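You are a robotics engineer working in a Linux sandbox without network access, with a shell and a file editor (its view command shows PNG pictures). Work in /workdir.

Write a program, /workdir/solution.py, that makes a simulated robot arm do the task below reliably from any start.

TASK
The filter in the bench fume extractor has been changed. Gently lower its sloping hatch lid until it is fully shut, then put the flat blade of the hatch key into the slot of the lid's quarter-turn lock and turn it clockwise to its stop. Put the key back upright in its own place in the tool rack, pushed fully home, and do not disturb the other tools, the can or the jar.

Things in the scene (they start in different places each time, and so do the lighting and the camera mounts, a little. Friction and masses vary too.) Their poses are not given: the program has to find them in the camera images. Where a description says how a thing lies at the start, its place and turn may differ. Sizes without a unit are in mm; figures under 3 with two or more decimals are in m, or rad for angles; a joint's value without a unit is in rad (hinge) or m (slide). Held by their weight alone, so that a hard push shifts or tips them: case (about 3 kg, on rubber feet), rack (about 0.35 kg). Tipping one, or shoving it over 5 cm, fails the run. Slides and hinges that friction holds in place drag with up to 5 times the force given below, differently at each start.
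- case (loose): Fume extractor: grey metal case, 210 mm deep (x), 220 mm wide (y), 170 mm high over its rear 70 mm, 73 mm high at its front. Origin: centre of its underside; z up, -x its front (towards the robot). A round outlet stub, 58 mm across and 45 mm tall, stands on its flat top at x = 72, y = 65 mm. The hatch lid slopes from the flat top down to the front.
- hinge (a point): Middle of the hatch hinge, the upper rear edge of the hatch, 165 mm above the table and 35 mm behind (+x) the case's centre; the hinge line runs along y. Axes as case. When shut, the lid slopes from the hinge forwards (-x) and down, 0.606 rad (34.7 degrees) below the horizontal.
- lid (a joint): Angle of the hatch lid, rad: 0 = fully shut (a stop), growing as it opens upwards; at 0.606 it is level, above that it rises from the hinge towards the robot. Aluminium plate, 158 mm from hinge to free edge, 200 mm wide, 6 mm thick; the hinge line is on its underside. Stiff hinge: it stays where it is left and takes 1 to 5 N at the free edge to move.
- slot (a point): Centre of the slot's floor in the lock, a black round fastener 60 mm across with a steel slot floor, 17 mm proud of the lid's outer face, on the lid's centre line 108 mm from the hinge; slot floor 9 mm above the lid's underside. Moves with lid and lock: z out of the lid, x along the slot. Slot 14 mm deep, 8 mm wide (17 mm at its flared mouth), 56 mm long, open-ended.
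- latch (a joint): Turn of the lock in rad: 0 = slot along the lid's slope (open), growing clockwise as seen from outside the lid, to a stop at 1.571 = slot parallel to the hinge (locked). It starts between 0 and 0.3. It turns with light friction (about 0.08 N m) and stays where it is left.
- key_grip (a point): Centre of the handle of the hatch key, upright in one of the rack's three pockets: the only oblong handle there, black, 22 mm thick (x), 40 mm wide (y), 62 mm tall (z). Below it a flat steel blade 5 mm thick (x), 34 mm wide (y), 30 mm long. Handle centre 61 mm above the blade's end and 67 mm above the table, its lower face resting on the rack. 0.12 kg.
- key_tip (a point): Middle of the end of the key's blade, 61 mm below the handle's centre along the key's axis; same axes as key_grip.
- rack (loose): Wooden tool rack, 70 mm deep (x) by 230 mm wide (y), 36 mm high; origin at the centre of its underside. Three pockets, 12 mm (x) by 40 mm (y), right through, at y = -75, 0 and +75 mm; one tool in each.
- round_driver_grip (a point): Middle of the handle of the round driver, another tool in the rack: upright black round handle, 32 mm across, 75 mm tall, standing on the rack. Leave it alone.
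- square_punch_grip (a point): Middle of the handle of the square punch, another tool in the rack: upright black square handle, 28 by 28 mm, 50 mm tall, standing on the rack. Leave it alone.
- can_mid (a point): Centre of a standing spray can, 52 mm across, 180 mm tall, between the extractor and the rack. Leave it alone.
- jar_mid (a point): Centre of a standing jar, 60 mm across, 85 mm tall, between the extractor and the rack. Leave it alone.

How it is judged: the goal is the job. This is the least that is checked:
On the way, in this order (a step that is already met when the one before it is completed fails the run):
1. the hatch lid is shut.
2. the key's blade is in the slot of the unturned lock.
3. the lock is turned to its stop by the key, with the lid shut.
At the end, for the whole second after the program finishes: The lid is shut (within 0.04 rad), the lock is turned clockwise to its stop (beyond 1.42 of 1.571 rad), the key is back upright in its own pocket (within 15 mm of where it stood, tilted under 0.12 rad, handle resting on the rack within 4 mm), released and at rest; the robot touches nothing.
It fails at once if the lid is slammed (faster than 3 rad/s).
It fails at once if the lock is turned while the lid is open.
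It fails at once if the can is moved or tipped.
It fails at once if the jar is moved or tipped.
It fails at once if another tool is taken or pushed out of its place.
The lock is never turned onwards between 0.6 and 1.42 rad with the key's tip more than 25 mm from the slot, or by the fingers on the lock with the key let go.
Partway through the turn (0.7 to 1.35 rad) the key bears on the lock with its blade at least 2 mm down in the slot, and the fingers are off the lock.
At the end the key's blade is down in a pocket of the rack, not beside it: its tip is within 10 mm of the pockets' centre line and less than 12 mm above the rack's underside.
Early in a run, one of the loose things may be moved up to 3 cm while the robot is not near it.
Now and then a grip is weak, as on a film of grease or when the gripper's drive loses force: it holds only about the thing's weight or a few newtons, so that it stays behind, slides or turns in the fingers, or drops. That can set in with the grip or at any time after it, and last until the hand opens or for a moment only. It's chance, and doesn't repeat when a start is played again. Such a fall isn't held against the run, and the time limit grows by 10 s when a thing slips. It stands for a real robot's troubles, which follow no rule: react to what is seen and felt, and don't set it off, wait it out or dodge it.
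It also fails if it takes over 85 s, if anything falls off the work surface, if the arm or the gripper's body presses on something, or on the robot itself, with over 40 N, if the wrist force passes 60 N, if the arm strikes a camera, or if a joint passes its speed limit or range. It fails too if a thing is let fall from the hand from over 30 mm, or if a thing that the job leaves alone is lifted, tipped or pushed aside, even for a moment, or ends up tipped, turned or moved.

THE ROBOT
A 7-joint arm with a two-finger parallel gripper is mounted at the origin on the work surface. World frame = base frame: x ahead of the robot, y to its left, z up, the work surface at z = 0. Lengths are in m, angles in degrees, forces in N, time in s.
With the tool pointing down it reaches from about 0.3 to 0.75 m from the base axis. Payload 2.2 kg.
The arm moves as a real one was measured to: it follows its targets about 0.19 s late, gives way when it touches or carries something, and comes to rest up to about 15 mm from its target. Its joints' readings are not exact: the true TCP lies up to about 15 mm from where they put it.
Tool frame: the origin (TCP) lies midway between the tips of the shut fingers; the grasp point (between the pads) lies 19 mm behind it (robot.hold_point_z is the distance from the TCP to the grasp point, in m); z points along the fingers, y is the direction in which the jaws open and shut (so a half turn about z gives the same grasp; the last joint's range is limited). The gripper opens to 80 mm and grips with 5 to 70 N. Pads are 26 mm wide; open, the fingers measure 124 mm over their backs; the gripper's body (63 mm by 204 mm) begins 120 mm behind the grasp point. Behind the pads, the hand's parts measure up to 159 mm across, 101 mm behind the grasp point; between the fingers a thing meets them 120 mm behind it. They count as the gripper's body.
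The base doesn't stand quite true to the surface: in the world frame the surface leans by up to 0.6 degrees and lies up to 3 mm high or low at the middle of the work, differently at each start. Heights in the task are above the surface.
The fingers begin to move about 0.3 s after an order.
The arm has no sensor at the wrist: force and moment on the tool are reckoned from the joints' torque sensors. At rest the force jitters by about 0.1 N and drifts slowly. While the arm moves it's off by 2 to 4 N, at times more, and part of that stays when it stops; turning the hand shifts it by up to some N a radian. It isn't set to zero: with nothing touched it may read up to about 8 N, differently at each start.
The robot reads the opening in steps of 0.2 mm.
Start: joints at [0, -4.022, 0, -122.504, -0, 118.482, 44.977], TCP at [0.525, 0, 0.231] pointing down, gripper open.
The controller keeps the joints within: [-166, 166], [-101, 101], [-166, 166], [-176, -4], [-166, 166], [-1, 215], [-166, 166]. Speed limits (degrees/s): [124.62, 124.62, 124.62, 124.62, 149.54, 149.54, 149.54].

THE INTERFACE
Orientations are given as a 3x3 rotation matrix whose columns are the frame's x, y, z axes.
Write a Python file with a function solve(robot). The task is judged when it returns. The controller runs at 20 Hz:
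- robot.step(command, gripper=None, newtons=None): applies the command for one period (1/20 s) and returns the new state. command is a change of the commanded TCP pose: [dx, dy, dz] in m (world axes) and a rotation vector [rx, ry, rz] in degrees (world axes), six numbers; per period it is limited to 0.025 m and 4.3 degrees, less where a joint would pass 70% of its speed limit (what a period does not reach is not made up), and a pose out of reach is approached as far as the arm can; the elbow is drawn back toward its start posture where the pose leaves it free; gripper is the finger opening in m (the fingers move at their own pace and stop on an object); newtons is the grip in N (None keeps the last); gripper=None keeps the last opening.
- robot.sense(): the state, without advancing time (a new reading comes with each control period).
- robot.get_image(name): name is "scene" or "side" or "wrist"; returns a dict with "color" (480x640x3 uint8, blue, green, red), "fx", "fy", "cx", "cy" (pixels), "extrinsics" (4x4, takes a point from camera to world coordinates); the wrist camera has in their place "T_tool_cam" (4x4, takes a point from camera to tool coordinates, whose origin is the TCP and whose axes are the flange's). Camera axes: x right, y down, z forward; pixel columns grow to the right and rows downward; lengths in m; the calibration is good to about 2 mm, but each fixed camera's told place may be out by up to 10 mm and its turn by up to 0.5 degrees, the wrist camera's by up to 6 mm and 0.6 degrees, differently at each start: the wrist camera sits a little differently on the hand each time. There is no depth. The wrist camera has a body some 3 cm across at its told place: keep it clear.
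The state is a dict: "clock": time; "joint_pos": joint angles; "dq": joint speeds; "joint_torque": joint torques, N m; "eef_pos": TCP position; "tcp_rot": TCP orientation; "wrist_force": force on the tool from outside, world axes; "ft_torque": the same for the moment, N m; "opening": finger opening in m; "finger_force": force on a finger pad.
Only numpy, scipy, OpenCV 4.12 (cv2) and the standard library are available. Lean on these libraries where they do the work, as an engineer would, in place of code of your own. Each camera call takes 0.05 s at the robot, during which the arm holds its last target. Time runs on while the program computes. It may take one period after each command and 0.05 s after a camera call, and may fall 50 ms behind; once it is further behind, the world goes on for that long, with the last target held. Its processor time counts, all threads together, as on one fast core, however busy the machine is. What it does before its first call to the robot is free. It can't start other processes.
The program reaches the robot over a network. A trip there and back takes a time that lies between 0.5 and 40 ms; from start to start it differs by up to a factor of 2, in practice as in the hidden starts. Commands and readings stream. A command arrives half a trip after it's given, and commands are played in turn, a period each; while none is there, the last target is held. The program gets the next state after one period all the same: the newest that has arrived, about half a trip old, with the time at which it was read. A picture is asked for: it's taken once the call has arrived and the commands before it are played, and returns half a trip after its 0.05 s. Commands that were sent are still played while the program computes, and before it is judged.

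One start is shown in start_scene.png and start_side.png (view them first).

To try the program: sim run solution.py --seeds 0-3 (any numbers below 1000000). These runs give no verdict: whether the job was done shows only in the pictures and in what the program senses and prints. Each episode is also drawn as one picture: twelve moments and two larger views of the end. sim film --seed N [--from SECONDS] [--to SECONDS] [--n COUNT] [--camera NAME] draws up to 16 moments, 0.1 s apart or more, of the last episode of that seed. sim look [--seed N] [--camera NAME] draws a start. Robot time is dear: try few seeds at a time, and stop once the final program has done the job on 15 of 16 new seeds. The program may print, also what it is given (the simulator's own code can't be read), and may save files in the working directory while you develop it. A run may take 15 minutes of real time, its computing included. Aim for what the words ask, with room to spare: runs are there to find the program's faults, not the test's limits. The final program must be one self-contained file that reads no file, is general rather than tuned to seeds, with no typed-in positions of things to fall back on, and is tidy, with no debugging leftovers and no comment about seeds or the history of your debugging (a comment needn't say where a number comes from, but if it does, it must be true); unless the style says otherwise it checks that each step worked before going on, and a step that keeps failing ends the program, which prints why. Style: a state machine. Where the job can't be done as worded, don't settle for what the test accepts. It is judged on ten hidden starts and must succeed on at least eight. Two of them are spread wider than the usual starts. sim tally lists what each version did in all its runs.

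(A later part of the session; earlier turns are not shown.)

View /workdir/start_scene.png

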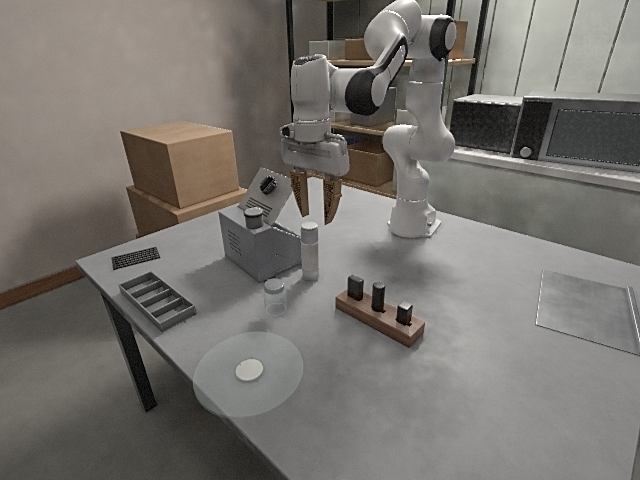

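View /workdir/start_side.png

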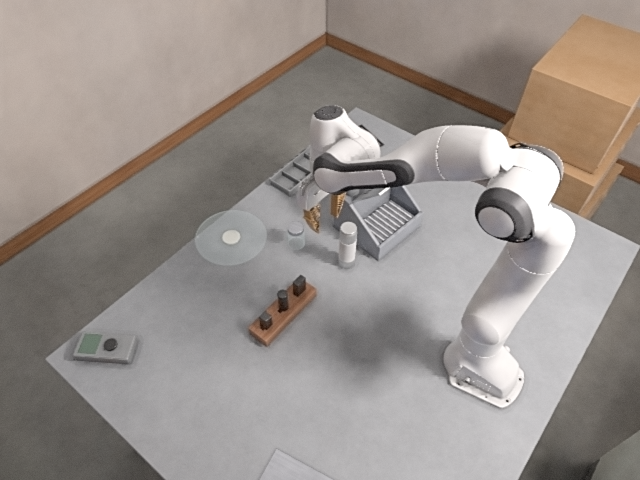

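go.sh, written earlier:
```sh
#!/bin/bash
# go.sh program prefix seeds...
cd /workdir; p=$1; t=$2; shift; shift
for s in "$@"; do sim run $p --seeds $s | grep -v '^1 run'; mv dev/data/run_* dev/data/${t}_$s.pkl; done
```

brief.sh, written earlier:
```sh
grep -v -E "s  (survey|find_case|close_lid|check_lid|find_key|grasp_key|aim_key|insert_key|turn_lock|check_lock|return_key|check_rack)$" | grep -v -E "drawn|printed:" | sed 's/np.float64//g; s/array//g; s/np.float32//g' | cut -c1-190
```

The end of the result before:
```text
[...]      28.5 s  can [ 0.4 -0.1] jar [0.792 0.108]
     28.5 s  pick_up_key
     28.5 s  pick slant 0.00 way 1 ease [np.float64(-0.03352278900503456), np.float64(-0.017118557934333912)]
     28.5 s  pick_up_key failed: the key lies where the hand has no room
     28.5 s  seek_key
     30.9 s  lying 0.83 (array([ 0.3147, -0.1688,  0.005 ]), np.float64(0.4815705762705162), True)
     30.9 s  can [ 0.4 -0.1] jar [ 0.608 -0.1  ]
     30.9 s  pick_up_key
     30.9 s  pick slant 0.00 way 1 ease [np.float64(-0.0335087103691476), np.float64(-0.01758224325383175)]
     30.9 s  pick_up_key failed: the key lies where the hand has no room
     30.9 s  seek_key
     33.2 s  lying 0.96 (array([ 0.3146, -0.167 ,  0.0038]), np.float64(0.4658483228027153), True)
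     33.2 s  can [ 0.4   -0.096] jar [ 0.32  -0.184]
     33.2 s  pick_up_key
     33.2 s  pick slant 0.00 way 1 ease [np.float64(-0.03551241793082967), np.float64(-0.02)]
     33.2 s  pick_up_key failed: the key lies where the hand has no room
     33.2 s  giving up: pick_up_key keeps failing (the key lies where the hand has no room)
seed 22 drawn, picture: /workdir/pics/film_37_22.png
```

```bash
cd /workdir/dev; wc -l *.py; cat a_core.py b_scene.py
```

```bash
cd /workdir/dev; cat c_rack.py d_lost.py
```

```bash
cd /workdir/dev; cat e_arm.py; cat go.sh brief.sh x3.py x4.py util.py
```

```bash
cd /workdir/dev; head -c 29000 f_job.py
```

```bash
cd /workdir/dev; tail -c +29001 f_job.py; cd ..; sim tally
```

```text
  297 a_core.py
  181 b_scene.py
  179 c_rack.py
   84 d_lost.py
  172 e_arm.py
  591 f_job.py
   28 kin.py
    9 rec.py
   23 survey.py
   22 t1.py
   11 t10.py
   14 t11.py
   11 t12.py
   17 t13.py
   11 t14.py
   14 t2.py
   13 t3.py
   10 t4.py
    8 t5.py
   21 t6.py
   29 t7.py
   11 t8.py
   14 t9.py
   27 util.py
   11 v1.py
   20 x1.py
   51 x2.py
   12 x3.py
   25 x4.py
 1916 total
import itertools

import cv2
import numpy as np
from scipy import ndimage
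from scipy.optimize import least_squares
from scipy.spatial import ConvexHull
from scipy.spatial.transform import Rotation

cv2.setNumThreads(1)

MM = 1e-3
DEG = np.pi / 180


class StepFailed(Exception):
    """A step did not have the effect it should have had."""


# ---------------------------------------------------------------- poses

def pose(xyz=(0, 0, 0), rotvec=(0, 0, 0)):
    """4x4 pose from a position and a rotation vector."""
    T = np.eye(4)
    T[:3, :3] = cv2.Rodrigues(np.array(rotvec, float))[0]
    T[:3, 3] = xyz
    return T


def shift(x=0.0, y=0.0, z=0.0):
    return pose((x, y, z))


def turn(x=0.0, y=0.0, z=0.0):
    return pose(rotvec=(x, y, z))


def moved(T, by):
    """T displaced along the world axes."""
    return pose(by) @ T


def apply(T, points):
    return np.asarray(points) @ T[:3, :3].T + T[:3, 3]


def difference(A, B):
    """Translation and rotation vector, in world axes, that take B to A."""
    return np.r_[A[:3, 3] - B[:3, 3], Rotation.from_matrix(A[:3, :3] @ B[:3, :3].T).as_rotvec()]


def displaced(T, delta):
    """The inverse of difference()."""
    out = turn(*delta[3:]) @ T
    out[:3, 3] = T[:3, 3] + delta[:3]
    return out


def heading(T):
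    return np.arctan2(T[1, 0], T[0, 0])


def wrapped(angle):
    return (angle + np.pi) % (2 * np.pi) - np.pi


inv = np.linalg.inv
norm = np.linalg.norm
FLIP = turn(x=np.pi)
HALF_TURN = turn(z=np.pi)


# ---------------------------------------------------------------- wire models

# Kinds of edge: any step in brightness or colour; a step with the darker side on the left of
# the line's direction; a thin dark line; a step with the warmer colour on the left.
STEP, DARK_LEFT, DARK_LINE, WARM_LEFT = range(4)


class Part:
    """A rigid wire model: points along its edges, and the convex solids that hide them."""

    def __init__(self, spacing):
        self.spacing = spacing
        self.points = np.zeros((0, 3))
        self.tangents = np.zeros((0, 3))
        self.kinds = np.zeros(0, int)
        self.solids = []

    def line(self, corners, kind=STEP, closed=False, spacing=None):
        """Add a polyline given in mm."""
        corners = np.array(corners, float)
        if closed:
            corners = np.vstack([corners, corners[:1]])
        for a, b in zip(corners[:-1], corners[1:]):
            n = max(1, round(norm(b - a) / (spacing or self.spacing)))
            along = (np.arange(n)[:, None] + 0.5) / n
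            self.points = np.vstack([self.points, (a + along * (b - a)) * MM])
            self.tangents = np.vstack([self.tangents, np.tile((b - a) / norm(b - a), (n, 1))])
            self.kinds = np.r_[self.kinds, [kind] * n]
        return self

    def solid(self, corners):
        self.solids.append(ConvexHull(np.array(corners, float) * MM).equations)
        return self

    def prism(self, first, second):
        """Add a convex solid between two polygons, with all its edges."""
        self.line(first, closed=True).line(second, closed=True)
        for pair in zip(first, second):
            self.line(pair)
        return self.solid(np.vstack([first, second]))

    def as_screen(self):
        """The same part without its edges: it only hides others."""
        screen = Part(self.spacing)
        screen.solids = self.solids
        return screen


def rectangle(x0, x1, y0, y1, z):
    return np.array([(x0, y0, z), (x1, y0, z), (x1, y1, z), (x0, y1, z)], float)


def centred(dx, dy, z):
    return rectangle(-dx / 2, dx / 2, -dy / 2, dy / 2, z)


def circle(radius, z, x=0.0, y=0.0, n=32):
    a = np.arange(n) * 2 * np.pi / n
    return np.c_[x + radius * np.cos(a), y + radius * np.sin(a), np.full(n, z)]


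def unhidden(points, eye, placed):
    """Which points are seen from the eye past the solids of the placed parts."""
    seen = np.ones(len(points), bool)
    for part, T in placed:
        start, end = apply(inv(T), points), apply(inv(T), eye)
        for planes in part.solids:
            a = start @ planes[:, :3].T + planes[:, 3] + 0.3 * MM
            b = planes[:, :3] @ end + planes[:, 3] + 0.3 * MM
            crossing = a / (a - b + 1e-12)
            enter = np.where(a > 0, np.where(b > 0, 2, crossing), 0).max(1)
            leave = np.where((a <= 0) & (b > 0), crossing, 1).min(1)
            seen &= enter >= leave
    return seen


# ---------------------------------------------------------------- pictures

class View:
    """A picture with the pose of its camera."""

    def __init__(self, image, T, tool=None):
        self.K = np.array([[image["fx"], 0, image["cx"]], [0, image["fy"], image["cy"]], [0, 0, 1]])
        self.T, self.tool = T, tool
        self.bgr = cv2.GaussianBlur(image["color"].astype(np.float32), (0, 0), 0.8)
        self.grey = cv2.cvtColor(self.bgr, cv2.COLOR_BGR2GRAY)
        self.log = np.log(self.grey + 20)
        self.warmth = self.bgr[..., 2] - self.bgr[..., 0]
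        self.free = np.zeros(self.grey.shape, np.uint8)
        self.free[4:-4, 4:-4] = 1

    @property
    def eye(self):
        return self.T[:3, 3]

    def project(self, points):
        q = (points - self.eye) @ self.T[:3, :3] @ self.K.T
        return q[..., :2] / np.maximum(q[..., 2:], 1e-3)

    def on_plane(self, pixels, z):
        """Where the pixels' rays meet the level plane at height z."""
        rays = np.c_[pixels, np.ones(len(pixels))] @ inv(self.K).T @ self.T[:3, :3].T
        return self.eye + rays * ((z - self.eye[2]) / rays[:, 2:])

    def cells(self, pixels):
        """Row and column indices, clipped to the picture."""
        h, w = self.grey.shape
        ij = np.rint(pixels).astype(int)
        return ij[..., 1].clip(0, h - 1), ij[..., 0].clip(0, w - 1)

    def normals(self, points, tangents):
        """Pixels of edge points, and the edges' unit normals in the picture."""
        pixels = self.project(points)
        t = self.project(points + MM * tangents) - pixels
        t /= norm(t, axis=-1, keepdims=True) + 1e-9
        return pixels, np.stack([-t[..., 1], t[..., 0]], -1)

    def find_edges(self, pixels, normals, kinds, reach):
        """Offset along each normal to the best nearby edge, and its strength from 0 to 1."""
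        steps = np.arange(-reach - 2.5, reach + 2.6, 0.5)
        grid = (pixels[:, None] + steps[:, None] * normals[:, None]).astype(np.float32)
        along = np.c_[normals[:, 1], -normals[:, 0]][:, None].astype(np.float32)

        def profile(image):
            return sum(cv2.remap(image, grid + k * along, None, cv2.INTER_LINEAR,
                                 borderMode=cv2.BORDER_REPLICATE) for k in (-1.5, 0, 1.5)) / 3

        grey, warmth = profile(self.grey), profile(self.warmth)
        level = grey.mean(1, keepdims=True) + 20
        grey, warmth = grey / level, warmth / level
        rise, cooling = grey[:, 6:-2] - grey[:, 2:-6], warmth[:, 1:-7] - warmth[:, 7:-1]
        before, after = grey[:, :-8], grey[:, 8:]
        valley = np.minimum(before, after) / 2 + (before + after) / 4 - grey[:, 4:-4]
        response = np.choose(kinds[:, None], [np.hypot(rise, 0.6 * cooling), rise, valley, cooling]).clip(0)
        left, mid, right = response[:, :-2], response[:, 1:-1], response[:, 2:]
        steps = steps[5:-5]
        strength = np.where((mid >= left) & (mid > right), mid ** 2 / (mid ** 2 + 0.05 ** 2), 0)
        best = (np.sqrt(mid) * strength * np.exp(-(steps / reach) ** 2)).argmax(1)
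        pick = np.arange(len(best)), best
        bend = np.minimum(left[pick] - 2 * mid[pick] + right[pick], -1e-6)
        return steps[best] + (0.25 * (left[pick] - right[pick]) / bend).clip(-0.5, 0.5), strength[pick]

    def edge_maps(self, spread):
        """Edge strength by direction, smeared over `spread` pixels, less its local mean."""
        both = np.dstack([self.log, 0.5 * self.warmth / (self.grey + 20)])
        size, angle = cv2.cartToPolar(*(cv2.Sobel(both, cv2.CV_32F, *d, scale=0.25) for d in ((1, 0), (0, 1))))
        grey_wins = size[..., 0] > size[..., 1]
        size, angle = (np.where(grey_wins, m[..., 0], m[..., 1]) for m in (size, angle))
        size = size ** 2 / (size ** 2 + 0.06 ** 2) * self.free
        c, s = np.cos(2 * angle), np.sin(2 * angle)
        maps = []
        for a in np.arange(8, dtype=np.float32) * np.float32(np.pi / 4):
            m = size * ((c * np.cos(a) + s * np.sin(a) - 0.6) * 2.5).clip(0)
            m = cv2.blur(cv2.dilate(cv2.blur(m, (3, 3)), np.ones((spread, spread))), (spread, spread))
            maps.append((m - 0.7 * cv2.blur(m, (41, 41))) * self.free)
        return np.array(maps)

    def support(self, maps, pixels, normals):
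        """Mean strength in edge_maps() for each of a batch of sets of edge points."""
        direction = np.rint(np.arctan2(normals[..., 1], normals[..., 0]) * 8 / np.pi).astype(int) % 8
        return maps[(direction, *self.cells(pixels))].mean(-1)


def edge_points(placed):
    return np.vstack([apply(T, part.points) for part, T in placed])


def visible_edges(view, placed):
    """Indices, pixels, normals and kinds of the edge points that the view shows."""
    points = edge_points(placed)
    tangents = np.vstack([part.tangents @ T[:3, :3].T for part, T in placed])
    kinds = np.concatenate([part.kinds for part, _ in placed])
    pixels, normals = view.normals(points, tangents)
    index = np.flatnonzero(unhidden(points, view.eye, placed) & (view.free[view.cells(pixels)] > 0))
    return index, pixels[index], normals[index], kinds[index]


def fit_edges(place, start, sigma, views, reaches=(8, 5, 3, 2)):
    """Fit the parameters of place(params) -> [(part, pose)] to the edges in the views.

    `sigma` says how far each parameter may plausibly lie from `start`. Returns the
    parameters and the share of the visible edges that the pictures confirm.
    """
    start, sigma = np.array(start, float), np.array(sigma, float)
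    z, support = np.zeros(len(start)), 0.0
    for reach in reaches:
        placed, found = place(start + z * sigma), []
        for view in views:
            index, pixels, normals, kinds = visible_edges(view, placed)
            if len(index):
                offset, strength = view.find_edges(pixels, normals, kinds, reach)
                found.append((view, index, pixels + offset[:, None] * normals, normals, strength))
        if not found:
            return start, 0.0
        strength = np.concatenate([f[4] for f in found])

        def errors(z):
            points = edge_points(place(start + z * sigma))
            return np.concatenate([((view.project(points[index]) - target) * normals).sum(1)
                                   for view, index, target, normals, _ in found])

        def residuals(z, scale=0.25 * reach):
            e = errors(z)
            return np.r_[0.5 * strength * scale * np.sign(e) * np.sqrt(np.log1p((e / scale) ** 2)), z]

        z = least_squares(residuals, z, max_nfev=8, ftol=1e-3).x
        support = np.mean((np.abs(errors(z)) < 1.2) & (strength > 0.25))
    return start + z * sigma, support


def align(view, placed, radius):
    """The translation, up to about `radius` m, that best lays the placed parts on the view."""
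    index, pixels, normals, _ = visible_edges(view, placed)
    if len(index) < 20:
        return np.zeros(3)
    centre = edge_points(placed)[index].mean(0)
    middle, depth = view.project(centre), (centre - view.eye) @ view.T[:3, 2]
    steps = np.arange(-radius, radius, 2.5 * depth / view.K[0, 0]) * view.K[0, 0] / depth
    shifts = np.stack(np.meshgrid(steps, steps), -1).reshape(-1, 1, 2)
    maps, some = view.edge_maps(3), slice(None, None, 1 + len(index) // 200)
    depths = depth + np.linspace(-0.6, 0.6, 7) * radius
    score = np.array([view.support(maps, middle + (pixels[some] - middle) * depth / d + shifts, normals[some])
                      for d in depths])
    i, j = np.unravel_index(score.argmax(), score.shape)
    return apply(view.T, inv(view.K) @ np.r_[middle + shifts[j, 0], 1] * depths[i]) - centre
from a_core import *  #DEV


# ---------------------------------------------------------------- the hand

def finger_outline():
    """The outline of the fully open fingers as the wrist camera sees it, in the tool frame."""
    part = Part(2.5)
    for s in (1, -1):
        for a, b in (((12.9, 62.5, -48), (12.9, 43.4, -5)), ((10, 40.2, -2), (-11, 40.2, -2)),
                     ((-12.9, 40.2, -5), (-12.8, 40.2, -88))):
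            part.line((np.array([a, b]) * (1, s, 1))[::s], WARM_LEFT)
    return part


def calibrate_mount(image):
    """The wrist camera's pose on the hand, corrected by where it sees the open fingers."""
    view, fingers = View(image, image["T_tool_cam"]), finger_outline()

    def error(p):
        return view.T @ pose(p[:3], p[3:]) @ inv(view.T)

    p, support = fit_edges(lambda p: [(fingers, error(p))], np.zeros(6),
                           [5 * MM] * 3 + [0.3 * DEG] * 3, [view], (22, 10, 5, 3, 2))
    if support < 0.6:
        raise StepFailed("the wrist camera does not make out the fingers")
    return inv(error(p)) @ view.T


def mask_hand(view, opening):
    """Strike the fingers from the usable part of a wrist view."""
    for s in (1, -1):
        inner = opening / MM / 2 - 1.5
        corners = [(x, s * (inner + y), z) for x in (-15, 15)
                   for y, z in ((0, 1), (5, 1), (26, -48), (36, -80), (34, -140), (0, -140))]
        pixels = view.project(apply(view.tool, np.array(corners) * MM))
        cv2.fillConvexPoly(view.free, cv2.convexHull(pixels.astype(np.int32)), 0)


def mask_part(view, part, T):
    """Strike a held thing from the usable part of a view."""
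    shape = np.zeros_like(view.free)
    cv2.fillConvexPoly(shape, cv2.convexHull(view.project(apply(T, part.points)).astype(np.int32)), 1)
    view.free[cv2.dilate(shape, np.ones((9, 9))) > 0] = 0


# ---------------------------------------------------------------- the extractor

SLOPE = 0.606
HINGE = (35 * MM, 0, 165 * MM)
STUB_RIM = 28.5               # radius of the dark rim on the stub's top, mm
SLOT = shift(-108 * MM, 0, 9 * MM)
LOCK_STOP = 1.571
STUB_TOP = np.array([72, 65, 215]) * MM


def body_model(spacing):
    """In the case's frame."""
    part = Part(spacing)
    profile = [(35, 170), (104.5, 170), (104.5, 3), (-104.5, 3), (-104.5, 73)]
    for y in (-109.5, 109.5):
        part.line([(x, y, z) for x, z in profile])
        part.line([(30, y, 161.5), (-92, y, 77)])
    for x, z in profile[1:]:
        part.line([(x, -109.5, z), (x, 109.5, z)])
    for block in (profile[:3] + [(35, 3)], [(35, 3), (35, 164), (-104.5, 67), (-104.5, 3)]):
        part.solid([(x, y, z) for x, z in block for y in (-109.5, 109.5)])
    part.line(circle(STUB_RIM, 215, 72, 65, 24), DARK_LINE, closed=True)
    return part.solid(np.vstack([circle(27, z, 72, 65, 8) for z in (170, 214)]))


def lid_model(spacing, close_up=False):
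    """In the lid's frame: origin at the hinge, x up the slope, z out of the lid."""
    part = Part(spacing).line(rectangle(-157.6, -5, -99.7, 99.7, 6)[[1, 0, 3, 2]])
    part.solid(np.vstack([rectangle(-157.6, 0, -99.7, 99.7, z) for z in (0, 6)]))
    for x in (-22, -31, -40, -49):  # the vents
        if close_up:
            part.line(rectangle(x - 2, x + 2, -65, 65, 6.3), DARK_LEFT, closed=True)
        else:
            part.line([(x, -64, 6.3), (x, 64, 6.3)], DARK_LINE)
    return part.solid(np.vstack([circle(31, z, -108, 0, 10) for z in (6, 23)]))


BODY, LID, LID_CLOSE_UP = body_model(7), lid_model(6), lid_model(6, close_up=True)


def standing(p):
    """Pose of a thing on the table from x, y, z, two small tilts and its heading."""
    return pose(p[:3], (p[3], p[4], 0)) @ turn(z=p[5])


def lid_frame(case, angle):
    return case @ pose(HINGE, (0, angle - SLOPE, 0))


def place_case(p):
    """p: the six numbers of standing(), then the lid's angle."""
    return [(BODY, standing(p)), (LID, lid_frame(standing(p), p[6]))]


def stub_candidates(view, count):
    """The places where the view best shows a dark ring like the outlet stub's rim."""
    cell, corner, size = 2 * MM, np.array([0.3, -0.65]), (320, 650)
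    H = view.K @ inv(view.T)[:3] @ [(cell, 0, corner[0]), (0, cell, corner[1]), (0, 0, STUB_TOP[2]), (0, 0, 1)]
    flat = cv2.warpPerspective(view.log, H, size, flags=cv2.WARP_INVERSE_MAP | cv2.INTER_LINEAR)
    free = cv2.warpPerspective(view.free, H, size, flags=cv2.WARP_INVERSE_MAP)
    dark = np.minimum(cv2.morphologyEx(flat, cv2.MORPH_BLACKHAT, np.ones((5, 5))), 0.15) * free
    radius = np.hypot(*np.mgrid[-20:21, -20:21]) * cell / MM
    rim, face = np.abs(radius - STUB_RIM) < 2.2, radius < STUB_RIM - 6
    score = cv2.filter2D(dark, -1, rim / rim.sum() - face / face.sum())
    peaks = np.argwhere((score == cv2.dilate(score, np.ones((15, 15)))) & (score > 0))
    peaks = peaks[np.argsort(-score[tuple(peaks.T)])[:count]]
    return corner + peaks[:, ::-1] * cell


def darkness(view):
    """How much darker than its wider surroundings each place of the picture is."""
    return (cv2.blur(view.log, (91, 91)) - cv2.blur(view.log, (9, 9))).clip(0, 0.5) * view.free


def search_case(wrist, fixed):
    """Find the extractor and its lid's angle in views that were taken at the same moment."""
    views = [wrist] + fixed
    maps = [wrist.edge_maps(5)] + [view.edge_maps(9) for view in fixed]
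    dark = [darkness(view) for view in views]
    body, lid = body_model(22), lid_model(18)
    yaws, angles = np.arange(-81, 82, 3) * DEG, np.arange(0, 2.15, 0.05)
    hinged = [lid_frame(np.eye(4), a) for a in angles]
    lid_points = np.array([apply(T, lid.points) for T in hinged])
    lid_tangents = np.array([lid.tangents @ T[:3, :3].T for T in hinged])
    lock_points = np.array([apply(T, circle(17, 16, -108, 0, 6) * MM) for T in hinged])
    guesses = []
    for stub in np.vstack([stub_candidates(view, 2) for view in views[:2]]):
        places = [np.r_[stub - apply(turn(z=yaw), STUB_TOP)[:2], 0, 0, 0, yaw] for yaw in yaws]
        score = np.zeros((len(yaws), len(angles)))
        for row, T in zip(score, map(standing, places)):
            for view, m, d, weight in zip(views, maps, dark, (2, 1, 1)):
                row += weight * (view.support(m, *view.normals(apply(T, body.points), body.tangents @ T[:3, :3].T))
                                 + view.support(m, *view.normals(apply(T, lid_points), lid_tangents @ T[:3, :3].T))
                                 + 0.5 * d[view.cells(view.project(apply(T, lock_points)))].mean(1))
        guesses += [(score[i, j], np.r_[places[i], angles[j]])
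                    for i, j in np.argwhere(score == ndimage.maximum_filter(score, 3))]
    guesses.sort(key=lambda g: -g[0])
    fitted, support = max((fit_case(p, wrist) for _, p in guesses[:4]), key=lambda f: f[1])
    return fitted if support > 0.5 else guesses[0][1], support


def fit_case(p, view):
    return fit_edges(place_case, p, [10 * MM] * 3 + [0.6 * DEG] * 2 + [4 * DEG, 0.1], [view], (8, 4, 2, 2))


def fit_shut_lid(view, slot, radius=0.0):
    """Refine the frame of the slot's floor (lock unturned) from a close view of the lid."""
    def place(q):
        return [(LID_CLOSE_UP, slot @ pose(q[:3], q[3:]) @ inv(SLOT))]

    if radius:
        case = slot @ inv(SLOT) @ inv(lid_frame(np.eye(4), 0))
        slot = moved(slot, align(view, place(np.zeros(6)) + [(BODY, case)], radius))
    q, support = fit_edges(place, np.zeros(6), [6 * MM] * 3 + [1.5 * DEG] * 3, [view], (6, 4, 2, 2))
    if support < 0.6:
        raise StepFailed("the shut lid is not where it should be")
    return slot @ pose(q[:3], q[3:])


def lock_angle(view, slot):
    """The lock's turn: the direction along which its grooves and ridges run."""
    angles = np.arange(-0.4, 2.0, 0.015)
    along, over = np.meshgrid(np.arange(-22, 22.1, 1.0), np.arange(-15, 15.1, 0.5))
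    grid = np.stack([along, over, np.full_like(along, 9)], -1) * MM
    sharpness = []
    for angle in angles:
        pixels = view.project(apply(slot @ turn(z=-angle), grid))
        patch = cv2.remap(view.log, pixels.astype(np.float32), None, cv2.INTER_LINEAR)
        free = view.free[view.cells(pixels)]
        slope = np.diff(patch, axis=0) * free[1:] * free[:-1]
        sharpness.append((slope.mean(1) ** 2).sum())
    sharpness = ndimage.gaussian_filter1d(sharpness, 1.5)
    if sharpness.max() < 8 * np.median(sharpness):
        raise StepFailed("the slot cannot be made out")
    return angles[sharpness.argmax()]
```

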